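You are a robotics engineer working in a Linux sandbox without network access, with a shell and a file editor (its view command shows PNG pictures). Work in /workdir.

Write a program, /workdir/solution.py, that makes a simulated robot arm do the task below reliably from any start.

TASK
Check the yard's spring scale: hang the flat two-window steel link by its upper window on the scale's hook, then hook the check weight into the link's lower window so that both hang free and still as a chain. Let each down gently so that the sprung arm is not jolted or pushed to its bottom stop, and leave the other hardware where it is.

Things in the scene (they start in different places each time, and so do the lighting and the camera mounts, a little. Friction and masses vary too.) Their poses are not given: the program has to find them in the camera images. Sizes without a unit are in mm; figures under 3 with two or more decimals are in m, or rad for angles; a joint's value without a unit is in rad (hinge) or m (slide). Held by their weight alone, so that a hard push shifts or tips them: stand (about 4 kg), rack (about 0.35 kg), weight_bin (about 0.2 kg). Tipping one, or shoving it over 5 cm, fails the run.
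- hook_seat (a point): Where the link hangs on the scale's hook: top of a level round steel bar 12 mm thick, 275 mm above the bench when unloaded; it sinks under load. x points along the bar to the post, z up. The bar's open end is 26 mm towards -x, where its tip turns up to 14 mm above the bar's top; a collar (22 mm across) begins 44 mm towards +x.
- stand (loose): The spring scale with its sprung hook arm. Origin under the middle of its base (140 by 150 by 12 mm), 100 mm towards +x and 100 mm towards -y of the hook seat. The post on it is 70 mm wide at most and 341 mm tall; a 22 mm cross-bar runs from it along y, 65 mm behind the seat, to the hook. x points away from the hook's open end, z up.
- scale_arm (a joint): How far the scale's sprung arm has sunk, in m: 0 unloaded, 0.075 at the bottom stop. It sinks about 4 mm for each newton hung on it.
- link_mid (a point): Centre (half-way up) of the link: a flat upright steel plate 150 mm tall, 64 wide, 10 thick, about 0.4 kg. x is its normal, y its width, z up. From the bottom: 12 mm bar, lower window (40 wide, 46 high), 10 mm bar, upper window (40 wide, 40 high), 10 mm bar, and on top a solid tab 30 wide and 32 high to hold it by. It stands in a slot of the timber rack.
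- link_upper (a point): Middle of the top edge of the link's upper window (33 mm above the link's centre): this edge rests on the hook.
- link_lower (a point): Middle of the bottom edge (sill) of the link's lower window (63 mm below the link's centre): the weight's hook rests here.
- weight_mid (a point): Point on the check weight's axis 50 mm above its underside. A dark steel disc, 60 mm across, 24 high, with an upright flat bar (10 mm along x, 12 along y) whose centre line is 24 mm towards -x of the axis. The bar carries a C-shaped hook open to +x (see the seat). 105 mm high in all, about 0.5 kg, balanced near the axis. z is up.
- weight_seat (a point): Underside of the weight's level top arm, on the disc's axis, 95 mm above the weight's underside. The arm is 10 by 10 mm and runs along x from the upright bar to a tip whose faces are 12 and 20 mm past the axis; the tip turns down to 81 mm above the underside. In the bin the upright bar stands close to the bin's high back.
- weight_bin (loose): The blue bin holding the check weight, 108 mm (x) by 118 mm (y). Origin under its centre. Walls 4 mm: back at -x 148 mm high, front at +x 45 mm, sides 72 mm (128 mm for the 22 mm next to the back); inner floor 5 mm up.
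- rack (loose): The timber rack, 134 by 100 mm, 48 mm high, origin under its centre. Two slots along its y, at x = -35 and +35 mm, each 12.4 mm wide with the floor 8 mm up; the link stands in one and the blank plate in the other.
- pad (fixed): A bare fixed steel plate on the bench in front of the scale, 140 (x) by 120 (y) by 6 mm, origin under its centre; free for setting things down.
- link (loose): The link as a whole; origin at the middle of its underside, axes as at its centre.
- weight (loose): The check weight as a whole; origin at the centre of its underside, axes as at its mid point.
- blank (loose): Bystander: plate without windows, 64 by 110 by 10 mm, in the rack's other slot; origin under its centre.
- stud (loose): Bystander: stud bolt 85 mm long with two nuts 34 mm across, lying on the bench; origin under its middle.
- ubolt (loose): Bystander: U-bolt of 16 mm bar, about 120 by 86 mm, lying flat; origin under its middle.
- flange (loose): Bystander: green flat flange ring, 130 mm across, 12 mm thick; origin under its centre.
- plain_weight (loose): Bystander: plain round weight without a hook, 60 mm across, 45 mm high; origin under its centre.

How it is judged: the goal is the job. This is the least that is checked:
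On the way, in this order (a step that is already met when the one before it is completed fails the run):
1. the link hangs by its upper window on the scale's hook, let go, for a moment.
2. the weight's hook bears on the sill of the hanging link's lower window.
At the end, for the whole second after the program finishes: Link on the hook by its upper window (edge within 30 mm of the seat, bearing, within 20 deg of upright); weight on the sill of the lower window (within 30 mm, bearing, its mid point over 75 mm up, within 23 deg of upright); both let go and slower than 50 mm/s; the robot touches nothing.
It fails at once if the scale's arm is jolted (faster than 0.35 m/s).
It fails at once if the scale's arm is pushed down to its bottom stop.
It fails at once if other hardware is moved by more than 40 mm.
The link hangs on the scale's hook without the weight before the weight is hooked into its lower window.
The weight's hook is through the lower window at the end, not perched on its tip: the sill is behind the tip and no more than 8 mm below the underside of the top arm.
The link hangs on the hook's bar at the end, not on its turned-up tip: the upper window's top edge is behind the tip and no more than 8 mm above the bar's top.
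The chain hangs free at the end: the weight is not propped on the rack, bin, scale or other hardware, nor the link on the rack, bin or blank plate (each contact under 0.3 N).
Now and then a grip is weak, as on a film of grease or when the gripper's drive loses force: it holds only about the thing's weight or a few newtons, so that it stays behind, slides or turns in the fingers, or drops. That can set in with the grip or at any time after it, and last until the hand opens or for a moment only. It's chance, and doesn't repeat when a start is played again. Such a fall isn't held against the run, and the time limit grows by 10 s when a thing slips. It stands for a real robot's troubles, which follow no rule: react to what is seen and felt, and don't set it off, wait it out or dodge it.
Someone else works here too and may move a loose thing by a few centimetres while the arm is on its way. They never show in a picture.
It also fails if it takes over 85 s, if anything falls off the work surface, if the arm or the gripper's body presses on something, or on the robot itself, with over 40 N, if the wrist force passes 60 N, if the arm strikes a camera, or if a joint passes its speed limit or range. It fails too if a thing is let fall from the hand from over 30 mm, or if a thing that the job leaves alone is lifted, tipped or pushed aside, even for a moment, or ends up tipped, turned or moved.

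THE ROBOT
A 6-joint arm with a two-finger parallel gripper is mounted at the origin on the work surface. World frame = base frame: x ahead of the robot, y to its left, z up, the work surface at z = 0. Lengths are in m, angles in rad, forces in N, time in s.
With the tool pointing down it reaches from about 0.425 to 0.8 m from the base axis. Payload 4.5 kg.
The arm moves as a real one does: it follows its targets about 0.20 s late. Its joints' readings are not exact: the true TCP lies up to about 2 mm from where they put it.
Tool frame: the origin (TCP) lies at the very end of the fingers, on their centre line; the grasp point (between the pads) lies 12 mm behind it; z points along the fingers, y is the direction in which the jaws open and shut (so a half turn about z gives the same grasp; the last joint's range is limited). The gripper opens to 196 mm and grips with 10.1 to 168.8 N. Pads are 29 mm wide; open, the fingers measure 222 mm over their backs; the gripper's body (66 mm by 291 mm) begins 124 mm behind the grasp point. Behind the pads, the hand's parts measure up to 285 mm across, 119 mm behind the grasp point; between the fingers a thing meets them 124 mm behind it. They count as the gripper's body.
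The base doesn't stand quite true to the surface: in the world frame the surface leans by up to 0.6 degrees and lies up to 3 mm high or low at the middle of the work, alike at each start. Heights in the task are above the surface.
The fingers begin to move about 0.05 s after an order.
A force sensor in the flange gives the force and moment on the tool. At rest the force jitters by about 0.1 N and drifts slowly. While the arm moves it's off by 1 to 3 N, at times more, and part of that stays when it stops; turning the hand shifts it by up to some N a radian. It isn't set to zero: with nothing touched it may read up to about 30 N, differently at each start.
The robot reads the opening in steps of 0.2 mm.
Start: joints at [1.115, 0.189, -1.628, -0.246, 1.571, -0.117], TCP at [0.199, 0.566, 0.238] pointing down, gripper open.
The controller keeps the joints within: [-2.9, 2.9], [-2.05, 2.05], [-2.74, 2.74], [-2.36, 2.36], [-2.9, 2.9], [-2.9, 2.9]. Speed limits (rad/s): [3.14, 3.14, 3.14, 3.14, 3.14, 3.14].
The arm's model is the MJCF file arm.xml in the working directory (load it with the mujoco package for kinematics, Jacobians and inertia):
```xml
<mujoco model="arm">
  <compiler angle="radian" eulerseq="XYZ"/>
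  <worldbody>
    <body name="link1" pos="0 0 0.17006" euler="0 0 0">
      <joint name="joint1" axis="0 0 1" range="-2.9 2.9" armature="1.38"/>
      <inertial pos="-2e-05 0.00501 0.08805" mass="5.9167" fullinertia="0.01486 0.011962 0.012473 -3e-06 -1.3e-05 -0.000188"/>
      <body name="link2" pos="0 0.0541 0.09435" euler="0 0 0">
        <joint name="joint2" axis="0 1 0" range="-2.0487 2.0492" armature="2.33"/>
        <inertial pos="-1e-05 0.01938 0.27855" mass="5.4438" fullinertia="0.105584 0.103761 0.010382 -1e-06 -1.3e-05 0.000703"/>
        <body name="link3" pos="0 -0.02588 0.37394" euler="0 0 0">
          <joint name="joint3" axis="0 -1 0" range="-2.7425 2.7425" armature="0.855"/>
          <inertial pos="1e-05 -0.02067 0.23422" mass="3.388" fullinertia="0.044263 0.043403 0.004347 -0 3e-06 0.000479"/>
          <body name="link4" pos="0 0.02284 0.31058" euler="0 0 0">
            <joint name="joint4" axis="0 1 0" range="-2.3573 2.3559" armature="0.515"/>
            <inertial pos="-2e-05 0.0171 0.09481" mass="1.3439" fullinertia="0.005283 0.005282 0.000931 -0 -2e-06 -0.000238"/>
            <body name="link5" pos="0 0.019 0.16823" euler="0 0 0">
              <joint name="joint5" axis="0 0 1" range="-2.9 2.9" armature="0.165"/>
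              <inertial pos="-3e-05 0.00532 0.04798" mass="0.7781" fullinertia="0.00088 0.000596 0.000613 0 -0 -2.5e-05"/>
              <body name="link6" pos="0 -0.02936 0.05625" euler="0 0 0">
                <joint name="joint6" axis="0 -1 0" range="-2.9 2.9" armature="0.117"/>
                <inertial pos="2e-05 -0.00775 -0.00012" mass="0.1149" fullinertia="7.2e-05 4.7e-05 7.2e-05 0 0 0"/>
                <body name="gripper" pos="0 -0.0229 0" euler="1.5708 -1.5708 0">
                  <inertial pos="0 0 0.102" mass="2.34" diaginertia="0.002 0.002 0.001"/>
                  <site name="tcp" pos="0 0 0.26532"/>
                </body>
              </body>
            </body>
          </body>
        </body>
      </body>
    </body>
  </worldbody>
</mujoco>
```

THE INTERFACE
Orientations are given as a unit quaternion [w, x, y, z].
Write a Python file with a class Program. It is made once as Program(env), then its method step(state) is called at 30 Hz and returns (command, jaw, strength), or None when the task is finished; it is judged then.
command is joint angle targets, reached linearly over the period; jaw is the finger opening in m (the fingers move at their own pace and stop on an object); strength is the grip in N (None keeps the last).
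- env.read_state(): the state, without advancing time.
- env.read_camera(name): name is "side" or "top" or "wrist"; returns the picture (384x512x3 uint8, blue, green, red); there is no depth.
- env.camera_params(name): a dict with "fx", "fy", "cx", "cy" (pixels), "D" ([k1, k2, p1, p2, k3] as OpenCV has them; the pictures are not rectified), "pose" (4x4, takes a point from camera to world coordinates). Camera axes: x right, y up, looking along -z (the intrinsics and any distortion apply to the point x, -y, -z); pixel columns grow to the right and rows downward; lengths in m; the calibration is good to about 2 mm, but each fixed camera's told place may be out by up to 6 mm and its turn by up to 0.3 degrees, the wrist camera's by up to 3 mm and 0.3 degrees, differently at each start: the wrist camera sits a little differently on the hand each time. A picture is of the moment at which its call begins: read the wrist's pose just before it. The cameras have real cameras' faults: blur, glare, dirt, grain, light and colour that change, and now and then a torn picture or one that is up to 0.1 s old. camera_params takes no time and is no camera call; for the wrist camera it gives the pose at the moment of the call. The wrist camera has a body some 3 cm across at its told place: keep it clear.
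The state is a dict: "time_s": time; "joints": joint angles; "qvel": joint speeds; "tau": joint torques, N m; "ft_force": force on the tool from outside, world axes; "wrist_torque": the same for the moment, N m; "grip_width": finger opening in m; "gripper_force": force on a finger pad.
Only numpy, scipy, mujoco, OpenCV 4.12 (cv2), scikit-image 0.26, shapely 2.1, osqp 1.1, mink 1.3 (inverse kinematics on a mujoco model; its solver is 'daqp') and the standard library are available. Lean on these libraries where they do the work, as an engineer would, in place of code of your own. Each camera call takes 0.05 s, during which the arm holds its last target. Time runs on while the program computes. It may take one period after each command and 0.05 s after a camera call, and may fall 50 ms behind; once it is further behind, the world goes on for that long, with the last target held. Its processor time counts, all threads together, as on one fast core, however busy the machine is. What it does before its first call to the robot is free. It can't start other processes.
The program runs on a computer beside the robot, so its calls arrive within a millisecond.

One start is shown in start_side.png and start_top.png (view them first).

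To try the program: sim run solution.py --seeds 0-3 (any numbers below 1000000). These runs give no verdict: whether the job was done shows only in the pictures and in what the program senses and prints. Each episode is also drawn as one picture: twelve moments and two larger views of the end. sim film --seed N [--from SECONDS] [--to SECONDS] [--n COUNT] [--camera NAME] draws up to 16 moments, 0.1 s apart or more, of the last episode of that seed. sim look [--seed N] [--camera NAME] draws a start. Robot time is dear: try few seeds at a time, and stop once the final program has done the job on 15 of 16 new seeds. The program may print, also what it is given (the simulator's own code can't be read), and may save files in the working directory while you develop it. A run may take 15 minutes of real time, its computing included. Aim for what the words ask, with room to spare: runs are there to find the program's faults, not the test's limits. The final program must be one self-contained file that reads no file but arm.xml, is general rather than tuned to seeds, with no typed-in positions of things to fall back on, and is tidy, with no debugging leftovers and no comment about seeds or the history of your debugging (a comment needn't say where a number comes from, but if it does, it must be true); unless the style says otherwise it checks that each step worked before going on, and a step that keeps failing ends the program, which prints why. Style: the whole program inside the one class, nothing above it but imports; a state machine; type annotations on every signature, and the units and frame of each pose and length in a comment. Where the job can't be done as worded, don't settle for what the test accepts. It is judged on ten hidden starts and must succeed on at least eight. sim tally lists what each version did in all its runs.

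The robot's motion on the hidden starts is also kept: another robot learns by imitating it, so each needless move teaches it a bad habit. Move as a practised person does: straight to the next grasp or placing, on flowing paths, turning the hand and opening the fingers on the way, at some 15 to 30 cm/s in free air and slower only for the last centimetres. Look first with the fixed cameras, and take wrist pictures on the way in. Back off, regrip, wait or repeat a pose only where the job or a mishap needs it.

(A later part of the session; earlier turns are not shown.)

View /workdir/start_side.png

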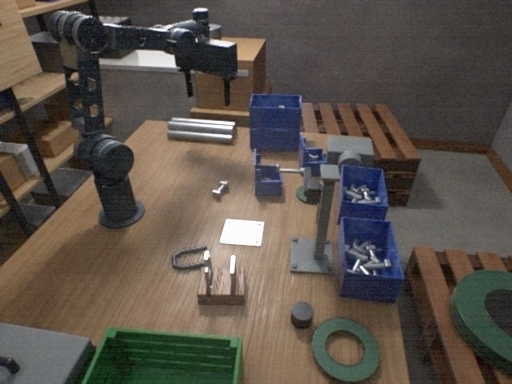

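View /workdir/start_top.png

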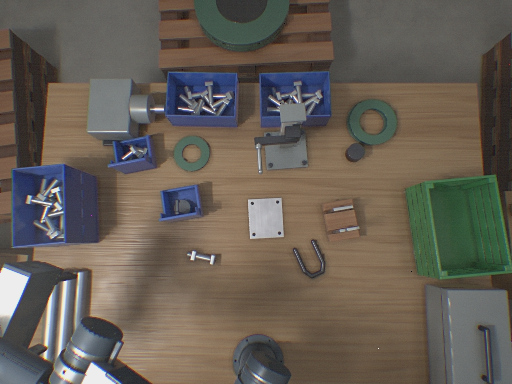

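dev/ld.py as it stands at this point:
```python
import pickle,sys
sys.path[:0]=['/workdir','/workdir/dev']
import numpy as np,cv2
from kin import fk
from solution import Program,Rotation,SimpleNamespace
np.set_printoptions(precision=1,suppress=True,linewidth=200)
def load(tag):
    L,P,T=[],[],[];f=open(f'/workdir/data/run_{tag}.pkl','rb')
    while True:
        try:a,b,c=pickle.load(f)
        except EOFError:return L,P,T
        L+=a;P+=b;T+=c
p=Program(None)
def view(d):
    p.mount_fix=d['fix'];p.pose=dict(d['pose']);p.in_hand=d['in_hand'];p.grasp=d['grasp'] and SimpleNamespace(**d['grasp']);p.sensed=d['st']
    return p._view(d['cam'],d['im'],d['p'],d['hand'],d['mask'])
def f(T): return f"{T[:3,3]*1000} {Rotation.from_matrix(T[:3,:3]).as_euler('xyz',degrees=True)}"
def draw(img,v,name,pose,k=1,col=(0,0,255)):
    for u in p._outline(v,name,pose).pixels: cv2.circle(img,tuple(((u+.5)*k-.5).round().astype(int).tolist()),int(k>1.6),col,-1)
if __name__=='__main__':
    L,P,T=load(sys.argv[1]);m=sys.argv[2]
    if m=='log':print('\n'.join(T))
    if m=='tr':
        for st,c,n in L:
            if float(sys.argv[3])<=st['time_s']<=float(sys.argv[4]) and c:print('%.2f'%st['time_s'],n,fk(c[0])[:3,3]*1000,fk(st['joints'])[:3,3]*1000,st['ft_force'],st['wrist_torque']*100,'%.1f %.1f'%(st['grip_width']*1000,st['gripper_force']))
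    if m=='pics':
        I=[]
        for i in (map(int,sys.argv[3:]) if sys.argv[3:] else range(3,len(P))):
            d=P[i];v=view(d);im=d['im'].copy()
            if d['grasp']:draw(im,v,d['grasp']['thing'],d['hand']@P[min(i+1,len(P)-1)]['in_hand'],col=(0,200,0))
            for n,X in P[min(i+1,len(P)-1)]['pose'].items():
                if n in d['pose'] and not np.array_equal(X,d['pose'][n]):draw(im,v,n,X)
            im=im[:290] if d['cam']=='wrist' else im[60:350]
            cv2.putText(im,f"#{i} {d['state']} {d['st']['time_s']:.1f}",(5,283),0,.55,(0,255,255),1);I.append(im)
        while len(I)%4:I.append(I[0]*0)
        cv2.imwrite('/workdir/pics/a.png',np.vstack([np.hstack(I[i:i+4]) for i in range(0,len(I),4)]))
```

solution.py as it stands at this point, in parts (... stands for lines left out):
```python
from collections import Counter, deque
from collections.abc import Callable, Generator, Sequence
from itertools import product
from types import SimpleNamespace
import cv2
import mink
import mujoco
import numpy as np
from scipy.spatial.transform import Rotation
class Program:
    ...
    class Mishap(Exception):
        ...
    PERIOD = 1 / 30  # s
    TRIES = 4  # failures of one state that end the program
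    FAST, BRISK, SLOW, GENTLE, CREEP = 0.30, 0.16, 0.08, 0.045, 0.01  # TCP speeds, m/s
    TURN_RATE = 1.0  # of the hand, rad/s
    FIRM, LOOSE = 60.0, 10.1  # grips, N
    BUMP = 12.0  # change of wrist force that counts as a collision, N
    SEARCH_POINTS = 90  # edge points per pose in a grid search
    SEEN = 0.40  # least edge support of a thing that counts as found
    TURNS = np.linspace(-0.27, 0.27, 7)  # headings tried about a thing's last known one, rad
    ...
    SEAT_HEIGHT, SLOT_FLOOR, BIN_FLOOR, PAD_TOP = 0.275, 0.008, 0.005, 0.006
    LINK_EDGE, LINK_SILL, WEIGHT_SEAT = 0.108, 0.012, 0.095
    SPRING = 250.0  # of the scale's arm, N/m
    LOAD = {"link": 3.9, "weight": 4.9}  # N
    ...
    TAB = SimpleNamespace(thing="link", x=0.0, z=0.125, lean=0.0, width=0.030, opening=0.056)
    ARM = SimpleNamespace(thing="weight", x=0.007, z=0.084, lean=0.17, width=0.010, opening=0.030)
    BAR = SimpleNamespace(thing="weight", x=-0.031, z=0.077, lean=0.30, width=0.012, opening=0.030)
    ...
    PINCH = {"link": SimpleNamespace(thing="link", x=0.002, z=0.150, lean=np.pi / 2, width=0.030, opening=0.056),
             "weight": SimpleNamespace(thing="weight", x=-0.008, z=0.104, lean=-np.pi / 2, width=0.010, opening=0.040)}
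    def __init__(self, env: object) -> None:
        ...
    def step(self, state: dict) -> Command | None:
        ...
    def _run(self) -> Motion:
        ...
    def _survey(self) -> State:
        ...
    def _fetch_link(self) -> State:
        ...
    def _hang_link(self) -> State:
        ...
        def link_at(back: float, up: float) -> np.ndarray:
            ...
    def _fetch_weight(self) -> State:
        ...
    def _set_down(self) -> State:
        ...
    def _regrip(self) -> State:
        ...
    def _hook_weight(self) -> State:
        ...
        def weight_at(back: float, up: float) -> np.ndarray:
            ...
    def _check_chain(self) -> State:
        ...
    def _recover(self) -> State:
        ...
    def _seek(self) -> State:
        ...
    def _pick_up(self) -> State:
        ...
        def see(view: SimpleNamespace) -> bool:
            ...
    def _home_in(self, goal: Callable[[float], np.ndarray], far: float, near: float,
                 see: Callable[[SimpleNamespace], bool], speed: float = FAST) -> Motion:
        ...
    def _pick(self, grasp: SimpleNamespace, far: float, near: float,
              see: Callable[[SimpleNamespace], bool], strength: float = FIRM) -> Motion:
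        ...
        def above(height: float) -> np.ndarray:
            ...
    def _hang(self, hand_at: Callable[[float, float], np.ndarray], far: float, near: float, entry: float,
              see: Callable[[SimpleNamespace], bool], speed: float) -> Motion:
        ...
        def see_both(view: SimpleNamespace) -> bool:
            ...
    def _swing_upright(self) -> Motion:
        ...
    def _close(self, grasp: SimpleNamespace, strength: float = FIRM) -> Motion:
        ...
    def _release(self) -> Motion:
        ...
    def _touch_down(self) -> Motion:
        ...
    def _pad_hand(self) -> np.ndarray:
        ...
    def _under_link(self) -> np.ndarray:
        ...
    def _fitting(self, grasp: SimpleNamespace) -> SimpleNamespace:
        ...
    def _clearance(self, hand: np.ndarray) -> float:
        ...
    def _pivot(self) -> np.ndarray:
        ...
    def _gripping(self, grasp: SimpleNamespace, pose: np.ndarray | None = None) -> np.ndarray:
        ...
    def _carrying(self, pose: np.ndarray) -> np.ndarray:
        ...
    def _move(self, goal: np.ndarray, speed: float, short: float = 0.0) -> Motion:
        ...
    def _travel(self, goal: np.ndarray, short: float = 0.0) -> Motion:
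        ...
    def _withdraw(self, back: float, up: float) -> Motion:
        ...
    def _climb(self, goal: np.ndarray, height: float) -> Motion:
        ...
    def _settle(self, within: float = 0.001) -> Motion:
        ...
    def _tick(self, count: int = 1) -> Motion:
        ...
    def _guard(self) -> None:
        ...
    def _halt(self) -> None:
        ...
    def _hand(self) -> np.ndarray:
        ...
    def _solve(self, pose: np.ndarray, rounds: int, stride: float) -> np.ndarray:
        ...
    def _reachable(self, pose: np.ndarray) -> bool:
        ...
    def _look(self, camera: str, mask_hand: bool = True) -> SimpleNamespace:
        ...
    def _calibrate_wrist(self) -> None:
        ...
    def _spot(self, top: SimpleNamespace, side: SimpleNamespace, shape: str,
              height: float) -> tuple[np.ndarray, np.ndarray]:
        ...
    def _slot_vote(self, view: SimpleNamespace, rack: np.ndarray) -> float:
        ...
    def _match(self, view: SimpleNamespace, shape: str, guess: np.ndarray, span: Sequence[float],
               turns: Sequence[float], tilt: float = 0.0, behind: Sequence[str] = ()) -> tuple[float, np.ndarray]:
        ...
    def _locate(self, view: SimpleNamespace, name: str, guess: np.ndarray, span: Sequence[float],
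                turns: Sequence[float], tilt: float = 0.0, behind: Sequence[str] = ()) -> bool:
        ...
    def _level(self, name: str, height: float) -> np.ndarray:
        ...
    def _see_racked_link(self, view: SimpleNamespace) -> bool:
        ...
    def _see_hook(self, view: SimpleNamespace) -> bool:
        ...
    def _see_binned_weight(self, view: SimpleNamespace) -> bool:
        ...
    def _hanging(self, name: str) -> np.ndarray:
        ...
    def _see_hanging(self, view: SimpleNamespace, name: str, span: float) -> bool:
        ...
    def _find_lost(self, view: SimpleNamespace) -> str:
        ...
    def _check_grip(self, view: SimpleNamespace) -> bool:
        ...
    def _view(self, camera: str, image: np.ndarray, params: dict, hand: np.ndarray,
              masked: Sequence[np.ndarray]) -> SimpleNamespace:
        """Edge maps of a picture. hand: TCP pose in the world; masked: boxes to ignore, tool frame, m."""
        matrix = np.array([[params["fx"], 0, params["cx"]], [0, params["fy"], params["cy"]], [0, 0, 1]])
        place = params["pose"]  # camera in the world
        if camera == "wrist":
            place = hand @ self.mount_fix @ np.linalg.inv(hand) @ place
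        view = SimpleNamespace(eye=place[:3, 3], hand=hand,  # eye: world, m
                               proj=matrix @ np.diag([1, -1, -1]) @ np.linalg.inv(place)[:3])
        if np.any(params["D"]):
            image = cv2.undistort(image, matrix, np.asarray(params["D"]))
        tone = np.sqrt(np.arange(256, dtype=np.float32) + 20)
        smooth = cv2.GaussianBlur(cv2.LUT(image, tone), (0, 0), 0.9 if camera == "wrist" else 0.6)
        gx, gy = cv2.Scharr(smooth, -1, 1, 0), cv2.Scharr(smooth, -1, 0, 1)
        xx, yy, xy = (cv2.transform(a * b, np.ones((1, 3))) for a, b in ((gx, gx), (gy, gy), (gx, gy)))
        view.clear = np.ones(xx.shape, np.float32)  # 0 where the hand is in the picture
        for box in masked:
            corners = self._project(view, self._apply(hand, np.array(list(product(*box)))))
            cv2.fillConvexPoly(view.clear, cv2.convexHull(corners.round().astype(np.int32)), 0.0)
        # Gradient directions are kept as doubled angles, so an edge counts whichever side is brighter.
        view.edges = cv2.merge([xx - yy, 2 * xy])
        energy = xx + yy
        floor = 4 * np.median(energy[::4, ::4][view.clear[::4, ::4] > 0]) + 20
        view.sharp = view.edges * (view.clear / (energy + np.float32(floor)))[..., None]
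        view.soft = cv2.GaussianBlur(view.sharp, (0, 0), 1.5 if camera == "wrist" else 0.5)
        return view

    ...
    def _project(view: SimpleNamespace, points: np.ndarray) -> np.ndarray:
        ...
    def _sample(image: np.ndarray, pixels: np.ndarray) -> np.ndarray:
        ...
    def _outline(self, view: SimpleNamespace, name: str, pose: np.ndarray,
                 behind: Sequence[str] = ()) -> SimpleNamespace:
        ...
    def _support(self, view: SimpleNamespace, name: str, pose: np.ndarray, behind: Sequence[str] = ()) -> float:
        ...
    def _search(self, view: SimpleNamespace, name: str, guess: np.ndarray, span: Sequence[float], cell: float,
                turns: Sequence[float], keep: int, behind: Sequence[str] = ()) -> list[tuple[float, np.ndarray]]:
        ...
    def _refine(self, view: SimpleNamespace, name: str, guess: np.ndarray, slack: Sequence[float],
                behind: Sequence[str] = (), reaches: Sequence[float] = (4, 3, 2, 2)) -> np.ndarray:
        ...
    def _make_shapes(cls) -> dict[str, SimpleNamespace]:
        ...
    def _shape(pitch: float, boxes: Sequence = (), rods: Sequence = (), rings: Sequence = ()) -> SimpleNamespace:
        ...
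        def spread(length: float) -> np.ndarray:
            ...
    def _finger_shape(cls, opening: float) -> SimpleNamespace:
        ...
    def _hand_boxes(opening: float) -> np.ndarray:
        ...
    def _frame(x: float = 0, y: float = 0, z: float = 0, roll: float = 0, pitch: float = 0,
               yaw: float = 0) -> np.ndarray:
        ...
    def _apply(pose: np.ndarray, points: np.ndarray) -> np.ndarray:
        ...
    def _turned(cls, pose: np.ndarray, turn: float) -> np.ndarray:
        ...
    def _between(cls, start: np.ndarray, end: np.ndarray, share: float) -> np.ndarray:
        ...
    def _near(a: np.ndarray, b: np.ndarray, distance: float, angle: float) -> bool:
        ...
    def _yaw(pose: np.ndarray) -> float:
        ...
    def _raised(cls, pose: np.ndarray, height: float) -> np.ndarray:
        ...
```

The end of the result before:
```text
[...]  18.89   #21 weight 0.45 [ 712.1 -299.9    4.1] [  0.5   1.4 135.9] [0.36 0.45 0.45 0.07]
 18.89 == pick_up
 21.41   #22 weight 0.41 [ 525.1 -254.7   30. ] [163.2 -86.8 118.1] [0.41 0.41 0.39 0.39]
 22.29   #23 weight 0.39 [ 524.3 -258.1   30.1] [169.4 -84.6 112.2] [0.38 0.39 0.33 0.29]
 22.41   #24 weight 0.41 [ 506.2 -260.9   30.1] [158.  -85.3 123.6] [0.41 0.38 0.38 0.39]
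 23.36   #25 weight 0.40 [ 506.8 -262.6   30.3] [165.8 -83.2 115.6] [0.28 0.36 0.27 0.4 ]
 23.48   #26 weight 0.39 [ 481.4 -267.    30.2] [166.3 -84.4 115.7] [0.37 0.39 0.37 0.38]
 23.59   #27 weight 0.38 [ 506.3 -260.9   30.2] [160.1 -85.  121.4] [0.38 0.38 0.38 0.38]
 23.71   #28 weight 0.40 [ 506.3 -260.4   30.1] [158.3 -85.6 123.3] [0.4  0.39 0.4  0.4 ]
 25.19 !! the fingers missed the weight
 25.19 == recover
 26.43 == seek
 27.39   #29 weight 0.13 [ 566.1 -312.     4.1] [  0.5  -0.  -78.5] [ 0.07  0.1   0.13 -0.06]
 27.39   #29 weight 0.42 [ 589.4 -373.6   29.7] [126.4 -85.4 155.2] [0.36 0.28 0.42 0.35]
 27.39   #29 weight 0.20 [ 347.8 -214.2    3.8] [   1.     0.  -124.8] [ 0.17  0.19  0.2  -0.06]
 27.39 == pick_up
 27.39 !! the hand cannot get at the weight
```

```bash
cd /workdir; python dev/ld.py 0 pics 10 17 21 31 && cp pics/a.png /tmp/0.png; python dev/ld.py 2 pics 7 15 16 21 && cp pics/a.png /tmp/1.png;python dev/ld.py 6 pics 8 12 13 15 19 20 21 25; python -c "
import cv2,numpy as np
cv2.imwrite('pics/a.png',np.vstack([cv2.imread(f) for f in('/tmp/0.png','/tmp/1.png','pics/a.png')]))"; python dev/ld.py 0 tr 17.7 18.7;  python dev/ld.py 0 tr 22.6 23.7 | sed -n '1~2p'; python dev/ld.py 6 tr 7.6 9.3 | sed -n '1~3p'; python dev/ld.py 0 tr 34.3 36.3 | sed -n '1~3p'
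```

View /workdir/pics/a.png

```text
17.73 regrip [491.4  44.1  84.2] [492.8  44.   84.8] [ 7.8 -2.7 -5.5] [ 4.  59.  -8.3] 29.2 0.0
17.76 regrip [491.4  44.1  84.2] [492.5  44.   84.8] [ 7.9 -2.9 -5.1] [ 5.3 61.6 -8.2] 25.2 0.0
17.79 regrip [491.4  44.1  84.2] [492.3  44.1  84.7] [ 8.2 -3.  -5.1] [ 7.8 59.1 -9.1] 19.5 0.0
17.82 regrip [491.4  44.1  84.2] [492.1  44.1  84.7] [ 8.6 -2.9 -5. ] [ 4.5 57.8 -8.1] 12.9 0.1
17.86 regrip [491.4  44.1  84.2] [492.   44.1  84.6] [ 8.8 -3.  -5.5] [  2.6  50.1 -13.8] 11.4 60.0
17.89 regrip [491.4  44.1  84.2] [491.9  44.   84.6] [ 9.2 -3.  -5.5] [  5.5  37.5 -12.7] 11.4 60.0
17.93 regrip [491.4  44.1  84.2] [491.9  44.1  84.6] [ 9.4 -3.2 -5.4] [  4.4  32.9 -12.9] 11.4 60.0
17.96 regrip [491.4  44.1  84.3] [491.8  44.1  84.6] [ 9.7 -3.5 -5.4] [  3.7  29.4 -12.1] 11.4 60.0
17.99 regrip [491.4  44.1  84.5] [491.8  44.1  84.6] [ 9.8 -3.3 -4.7] [  4.5  25.8 -12.5] 11.4 60.0
18.02 regrip [491.4  44.1  85.2] [491.8  44.1  84.6] [10.2 -3.4 -4.4] [  4.5  22.2 -12.2] 11.4 60.0
18.06 regrip [491.5  44.1  86.5] [491.7  44.1  84.5] [ 9.2 -3.7 -4.6] [ -0.9  43.2 -14.5] 11.8 25.1
18.09 hook_weight [491.6  44.1  88.5] [491.7  44.1  84.6] [ 9.  -3.4 -3.8] [  4.2  33.8 -10.8] 11.9 12.2
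18.12 hook_weight [491.8  44.   91.4] [491.7  44.1  84.5] [10.  -3.1 -4.9] [ 6.5 27.6 -9.4] 11.9 10.2
18.16 hook_weight [492.3  43.8  94.9] [491.4  44.2  84.5] [10.  -2.4 -6. ] [27.7 31.7 -1.6] 11.9 9.8
18.19 hook_weight [493.2  43.4  98.8] [491.   44.1  84.7] [ 8.5 -3.4 -7.2] [26.9 51.1 -5.2] 11.9 9.7
18.23 hook_weight [494.6  42.8 103. ] [490.6  44.1  85.3] [ 8.1 -3.8 -7.9] [28.9 63.9 -6.2] 11.9 9.6
18.26 hook_weight [496.5  41.9 107.3] [490.6  44.1  86.6] [ 8.  -3.4 -7.8] [22.1 67.9 -6.4] 11.9 9.6
18.29 hook_weight [498.9  40.8 111.5] [490.8  44.1  88.6] [ 8.9 -3.6 -7.6] [ 13.7  69.5 -10.1] 11.9 9.6
18.32 hook_weight [501.7  39.4 115.5] [491.2  44.   91. ] [ 7.9 -3.6 -6.9] [ 15.   74.6 -10.9] 11.9 9.6
18.36 hook_weight [504.9  37.9 119.4] [492.   43.7  93.9] [ 7.3 -2.7 -6.3] [28.7 73.8 -5.8] 11.9 9.6
18.39 hook_weight [508.1  36.4 123.3] [493.2  43.2  97.2] [ 7.6 -2.7 -6.5] [22.9 73.9 -6.3] 11.9 9.6
18.43 hook_weight [511.4  34.7 127.2] [494.8  42.6 100.7] [ 6.6 -2.  -6.1] [24.9 75.7 -4.7] 11.9 9.6
18.46 hook_weight [514.7  33.1 131.1] [496.6  41.9 104.3] [ 7.5 -2.5 -6.6] [28.2 72.  -2.5] 11.8 9.6
18.49 hook_weight [517.9  31.4 135. ] [498.9  41.  108. ] [ 7.3 -2.  -6.5] [27.9 73.5 -1.6] 11.8 9.6
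18.52 hook_weight [521.2  29.7 138.9] [501.3  39.8 111.7] [ 7.3 -2.5 -6.1] [23.8 73.3 -3.6] 11.3 9.5
18.56 hook_weight [524.5  28.  142.8] [504.   38.6 115.6] [ 5.8 -2.3 -4. ] [43.1 59.9  0.7] 8.2 1.9
18.59 recover [527.7  26.2 146.7] [507.   37.2 119.6] [ 6.9 -2.5 -5.1] [ 4.5 60.6 -8.3] 4.0 0.0
18.62 recover [530.8  24.6 150.6] [510.   35.6 123.5] [ 7.1 -1.4 -6.6] [ 5.7 61.5 -6.6] 2.0 0.0
18.66 recover [533.6  23.  154.7] [513.   34.  127.3] [ 8.3 -2.8 -6.6] [ 6.1 61.1 -8.8] 2.2 0.0
18.69 recover [536.   21.7 159. ] [516.1  32.5 131.2] [ 7.8 -3.1 -6. ] [ 3.7 59.1 -9.5] 6.2 0.0
22.60 pick_up [528.8  34.1  85.3] [529.1  34.2  89.8] [ 7.7 -2.7 -6.1] [-7.9 26.7 -8.6] 30.1 0.0
22.67 pick_up [528.8  34.1  85.3] [528.9  34.1  87.7] [ 8.3 -3.5 -6.3] [-10.7  24.4 -10. ] 30.1 0.0
22.73 pick_up [528.8  34.1  85.3] [528.9  34.1  86.6] [ 8.5 -2.8 -6.1] [-10.3  25.8  -9.5] 29.2 0.0
22.80 pick_up [528.8  34.1  85.3] [529.   34.1  86. ] [ 8.8 -2.4 -5.9] [-6.5 21.7 -8.9] 19.5 0.0
22.87 pick_up [528.8  34.1  85.3] [528.9  34.1  85.7] [ 9.9 -1.  -5.5] [23.1  4.5 -3.9] 9.4 60.0
22.93 pick_up [528.8  34.1  85.3] [529.   34.1  85.7] [ 6.8 -2.2 -3.1] [ -8.2  56.9 -10.5] 9.4 60.0
23.00 pick_up [528.8  34.1  85.6] [529.1  34.1  85.7] [ 6.8 -2.8 -2.2] [ -8.7  55.5 -10. ] 9.4 60.0
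23.07 pick_up [528.8  34.1  87.9] [529.1  34.1  85.7] [ 8.3 -2.7 -4. ] [-1.9 14.4 -7.4] 9.7 21.0
23.13 pick_up [529.   34.1  93.5] [529.1  34.1  85.7] [ 9.8 -2.5 -3.7] [ 0.9 -5.2 -5.6] 9.9 13.7
23.20 set_down [529.1  34.1 102.6] [528.3  34.1  85.7] [ 8.1 -2.3 -8. ] [-4.5 17.5 -8.6] 9.9 13.3
23.27 set_down [529.   34.1 112.2] [527.6  34.2  87.9] [  8.   -2.5 -10. ] [ 8.2 33.7 -5.3] 9.9 13.3
23.38 set_down [528.8  34.4 118.3] [528.2  34.1  97.7] [ 8.3 -3.9 -7.8] [-28.4  30.9 -10.4] 9.9 13.3
23.45 set_down [528.7  34.6 119.1] [528.3  34.1 103.4] [ 7.8 -3.2 -7.9] [-17.3  30.9  -7.3] 9.9 13.3
23.52 set_down [528.7  34.6 115.7] [528.4  34.  109.1] [ 8.3 -3.  -7.1] [-21.1  29.7  -9.5] 9.7 13.3
23.58 set_down [528.7  34.4 110.7] [528.6  34.  113.1] [ 9.1 -3.9 -5.9] [-18.1  26.1  -9.7] 8.6 13.1
23.65 recover [528.9  34.  114.9] [529.5  34.1 115.3] [ 8.3 -3.9  0.3] [-14.9  -0.7  -9.8] 2.7 2.1
7.62 hang_link [625.7 -14.  294.3] [625.5 -14.1 304.5] [ 0.1  1.2 -3.6] [ 2.3  0.9 -4.7] 29.6 60.0
7.72 hang_link [625.7 -14.  289.8] [625.6 -14.1 299.9] [ 0.4  1.5 -2.6] [ 1.8  3.1 -4.2] 29.6 60.0
7.82 hang_link [625.7 -14.  285.3] [625.7 -14.1 295.2] [ 0.6  1.6 -3.5] [ 2.   3.  -2.2] 29.6 60.0
7.92 hang_link [625.7 -14.  281.4] [625.7 -14.1 290.7] [-0.1  1.1 -3.6] [ 1.9  2.7 -2.4] 29.6 60.0
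8.02 hang_link [625.7 -14.  279.5] [625.8 -14.  286.4] [ 0.4  1.5 -2.7] [ 5.3  6.8 -1.4] 29.6 60.0
8.12 hang_link [625.7 -14.  279.2] [625.8 -14.1 282.9] [-0.5  1.5 -2.1] [13.2 10.6 -2.6] 29.6 60.0
8.22 hang_link [625.7 -14.  279.2] [625.8 -14.1 280.9] [-0.1  1.8 -1.3] [15.5 10.1 -2.7] 29.6 60.0
8.32 hang_link [625.7 -14.  279.2] [625.8 -14.  280. ] [ 0.2  2.4 -1.3] [19.   9.7 -3.2] 29.6 60.0
8.42 hang_link [625.7 -14.  278.5] [625.8 -14.1 279.7] [ 0.   2.3 -1.3] [17.3 10.1 -3.5] 29.6 60.0
8.52 hang_link [625.7 -14.  276.1] [625.8 -14.1 279.4] [-0.   2.6 -0.6] [16.5 12.7 -3.9] 29.6 60.0
8.62 hang_link [625.7 -14.  273.3] [625.8 -14.  278.4] [-0.1  2.4  0.3] [17.9 20.1 -4.2] 29.6 60.0
8.72 hang_link [625.7 -14.  272.1] [625.8 -14.1 276.4] [-0.1  2.3  0.6] [22.4 16.1 -3.5] 29.6 60.0
8.82 hang_link [625.7 -14.  272. ] [625.8 -14.  274.2] [-0.4  2.2  0.7] [21.   7.6 -3.2] 29.6 60.0
8.92 hang_link [625.7 -14.  272. ] [625.8 -14.1 273. ] [0.1 2.  0.6] [22.7  4.4 -1.2] 29.6 60.0
9.02 hang_link [625.6 -14.  272. ] [625.8 -14.  272.5] [0.7 2.2 1.5] [ 3.   1.9 -2. ] 34.3 0.0
9.12 hang_link [623.4 -13.9 273. ] [625.8 -14.  272.5] [0.7 1.8 0.9] [ 0.1  0.8 -3.2] 51.4 0.0
9.22 hang_link [614.7 -13.3 276.7] [625.3 -14.  271.8] [1.3 0.7 0.1] [-0.8 -8.7  0.1] 55.4 0.0
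34.32 hook_weight [621.9   0.6 162.3] [618.3   1.5 169.8] [  8.7  -3.7 -10.6] [ 15.4 103.1  -8.9] 11.4 60.0
34.42 hook_weight [621.9   0.6 157.8] [620.4   0.9 166.5] [ 7.7 -4.  -9.4] [ 17.1 110.7 -10.4] 11.4 60.0
34.52 hook_weight [621.9   0.6 153.3] [621.9   0.7 163.3] [ 8.8 -3.  -8.1] [17.  98.9 -8.3] 11.4 60.0
34.62 hook_weight [621.9   0.6 148.8] [622.1   0.7 158.8] [ 8.  -3.2 -9.3] [ 20.5 108.2  -8.3] 11.4 60.0
34.72 hook_weight [621.9   0.6 144.4] [622.    0.6 154.2] [ 8.7 -3.5 -9.1] [ 19.3 106.2  -8.5] 11.4 60.0
34.82 hook_weight [621.9   0.6 140. ] [622.    0.7 149.7] [ 8.2 -3.2 -8.8] [ 18.9 105.2  -8.8] 11.4 60.0
34.92 hook_weight [621.9   0.6 135.5] [622.    0.6 145.2] [ 8.5 -3.  -9.5] [ 16.8 106.5  -9.4] 11.4 60.0
35.02 hook_weight [621.9   0.6 131.4] [622.    0.7 140.8] [ 8.6 -3.2 -9.5] [13.5 91.  -6.4] 11.4 60.0
35.12 hook_weight [621.9   0.6 128.8] [622.2   0.6 136.7] [ 8.8 -3.6 -8. ] [13.9 90.2 -7.1] 11.4 60.0
35.22 hook_weight [621.9   0.6 128.2] [622.2   0.6 133. ] [ 7.8 -3.5 -7.4] [12.1 84.7 -6.5] 11.4 60.0
35.32 hook_weight [621.9   0.6 128.2] [622.2   0.6 130.4] [ 7.9 -3.2 -6.8] [11.  80.  -7.9] 11.4 60.0
35.42 hook_weight [621.9   0.6 128.2] [622.1   0.6 129.2] [ 8.1 -3.8 -6.7] [ 9.  76.9 -8.6] 11.4 60.0
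35.52 hook_weight [621.9   0.6 127.9] [622.1   0.6 128.7] [ 8.3 -3.7 -6.5] [ 7.4 72.3 -9.8] 11.4 60.0
35.62 hook_weight [621.9   0.6 126.1] [622.1   0.6 128.5] [ 8.1 -3.7 -6.1] [ 7.7 72.5 -8.7] 11.4 60.0
35.72 hook_weight [621.9   0.6 122.9] [622.1   0.6 127.9] [ 7.8 -3.4 -5.3] [ 9.9 69.1 -9.9] 11.4 60.0
35.82 hook_weight [621.9   0.6 120.5] [622.2   0.6 126.2] [ 7.3 -3.4 -4.9] [ 5.2 63.9 -7.2] 11.4 60.0
35.92 hook_weight [621.9   0.6 119.8] [622.1   0.6 123.6] [ 8.2 -3.5 -4.2] [ 6.4 54.8 -8.5] 11.4 60.0
36.02 hook_weight [621.9   0.6 119.8] [622.    0.6 121.6] [ 8.3 -3.6 -3.8] [ 5.8 51.6 -8.2] 11.4 60.0
36.12 hook_weight [621.9   0.6 119.8] [622.    0.6 120.5] [ 8.6 -3.3 -3.8] [ 5.2 49.  -8.2] 11.4 60.0
36.22 hook_weight [621.6   0.7 119.9] [621.9   0.6 120.1] [ 8.8 -3.3 -4.4] [ 3.5 55.2 -9.1] 22.0 0.0
```

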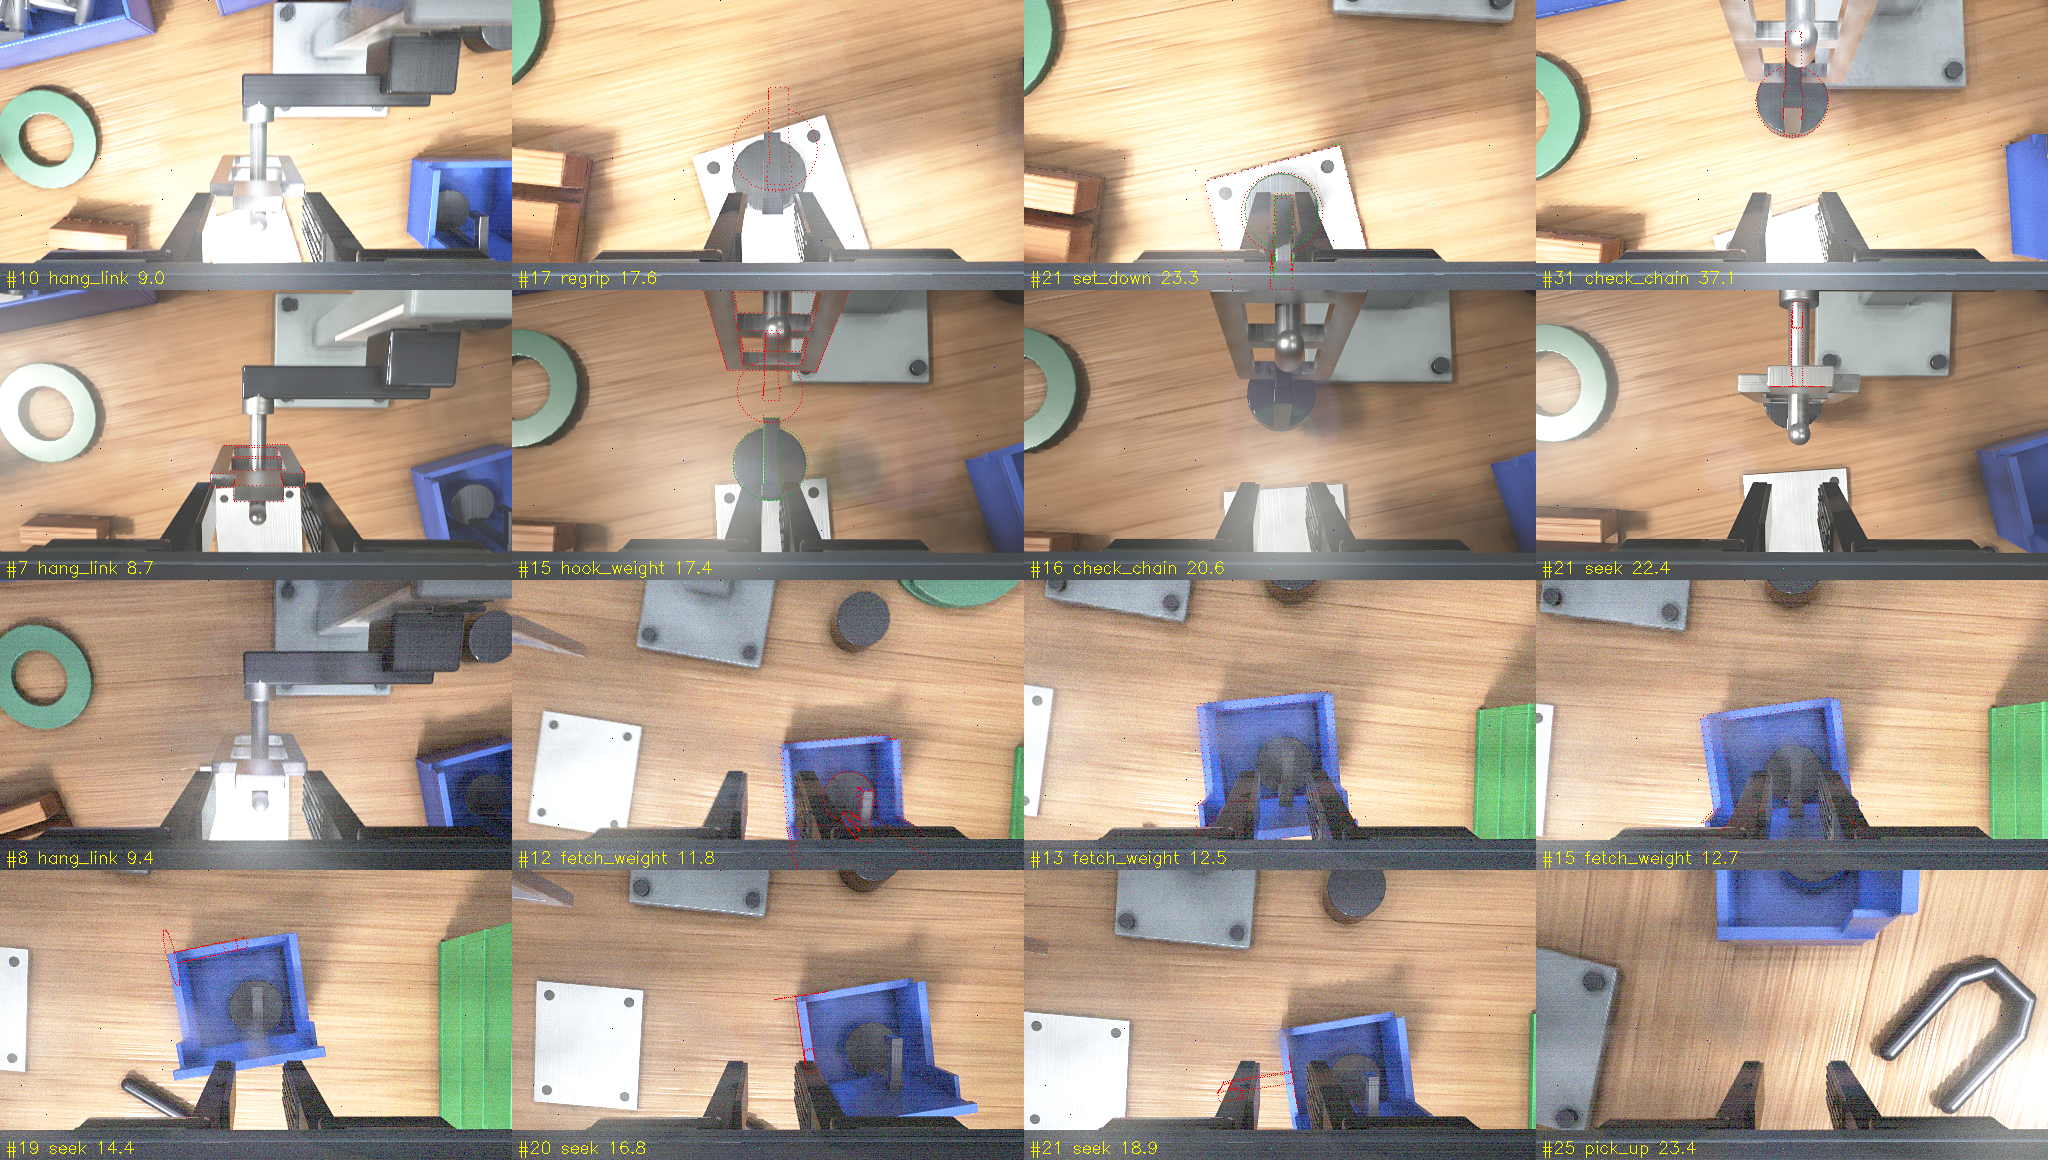

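```bash
cd /workdir; cat > dev/tune.py <<'E'
import ld; from ld import *
src=open('/workdir/solution.py').read()
D={s:load(s)[1] for s in (0,2,6)}
for s in D:
    print(s,[round(float(np.mean(np.abs(cv2.Sobel(D[s][i]['im'][:240,:,1],cv2.CV_32F,2,2))))/4.8,1) for i in (0,1,2,3,8,13,15)])
cases=[(6,13,'w'),(6,15,'w'),(6,12,'w'),(6,8,'hl'),(0,10,'hl'),(6,3,'l'),(6,4,'l'),(0,3,'l'),(0,4,'l'),(2,9,'w'),(2,16,'hw'),(0,32,'hw'),(2,15,'hl')]
for sg,fl in((.9,'4 * np.median(energy[::4, ::4][view.clear[::4, ::4] > 0]) + 20'),(1.3,None),(.9,'2 * np.median(energy[::4, ::4][view.clear[::4, ::4] > 0]) + 6'),(1.3,'2 * np.median(energy[::4, ::4][view.clear[::4, ::4] > 0]) + 4'),(1.1,'1.5 * np.median(energy[::4, ::4][view.clear[::4, ::4] > 0]) + 2')):
    t=src.replace('0.9 if camera','%f if camera'%sg)
    if fl:t=t.replace('4 * np.median(energy[::4, ::4][view.clear[::4, ::4] > 0]) + 20',fl)
    g={};exec(t,g);p=ld.p=g['Program'](None);o=''
    sup=p._support;rec=[]
    def S(v,n,T,b=()):r=sup(v,n,T,b);rec.append((r,T));return r
    p._support=S
    for s,i,k in cases:
        v=view(D[s][i]);{'w':lambda:p._see_binned_weight(v),'l':lambda:p._see_racked_link(v),'hl':lambda:p._see_hanging(v,'link',.05),'hw':lambda:p._see_hanging(v,'weight',.03)}[k]()
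        r=sorted(rec[-4:],key=lambda a:-a[0]);o+=' %2d/%2d'%(100*r[0][0],100*max([a[0] for a in r if not p._near(a[1],r[0][1],.006,1)],default=0))
    print(sg,o)
E
OMP_NUM_THREADS=1 python dev/tune.py
```

```text
0 [3.5, 1.7, 0.9, 3.0, 2.9, 3.9, 2.7]
2 [1.9, 6.9, 0.9, 1.4, 1.3, 1.4, 1.5]
6 [7.5, 7.6, 0.9, 8.3, 8.5, 10.2, 10.3]
0.9  36/12 25/10 52/ 6 30/27 31/25 65/46 72/34 55/30 61/26 64/26 34/26 43/18 58/34
1.3  40/11 31/10 57/11 29/29 28/24 63/46 68/40 51/19 57/20 61/28 33/24 46/19 55/32
0.9  43/15 30/11 56/ 5 33/32 35/22 68/48 75/39 58/32 64/28 72/33 41/31 45/21 63/37
1.3  48/ 3 38/11 62/12 33/32 33/28 66/49 70/43 54/27 61/21 70/37 41/31 50/22 60/36
1.1  49/14 36/12 61/ 9 35/34 33/28 68/49 73/43 58/28 64/28 74/38 45/34 52/23 63/38
```

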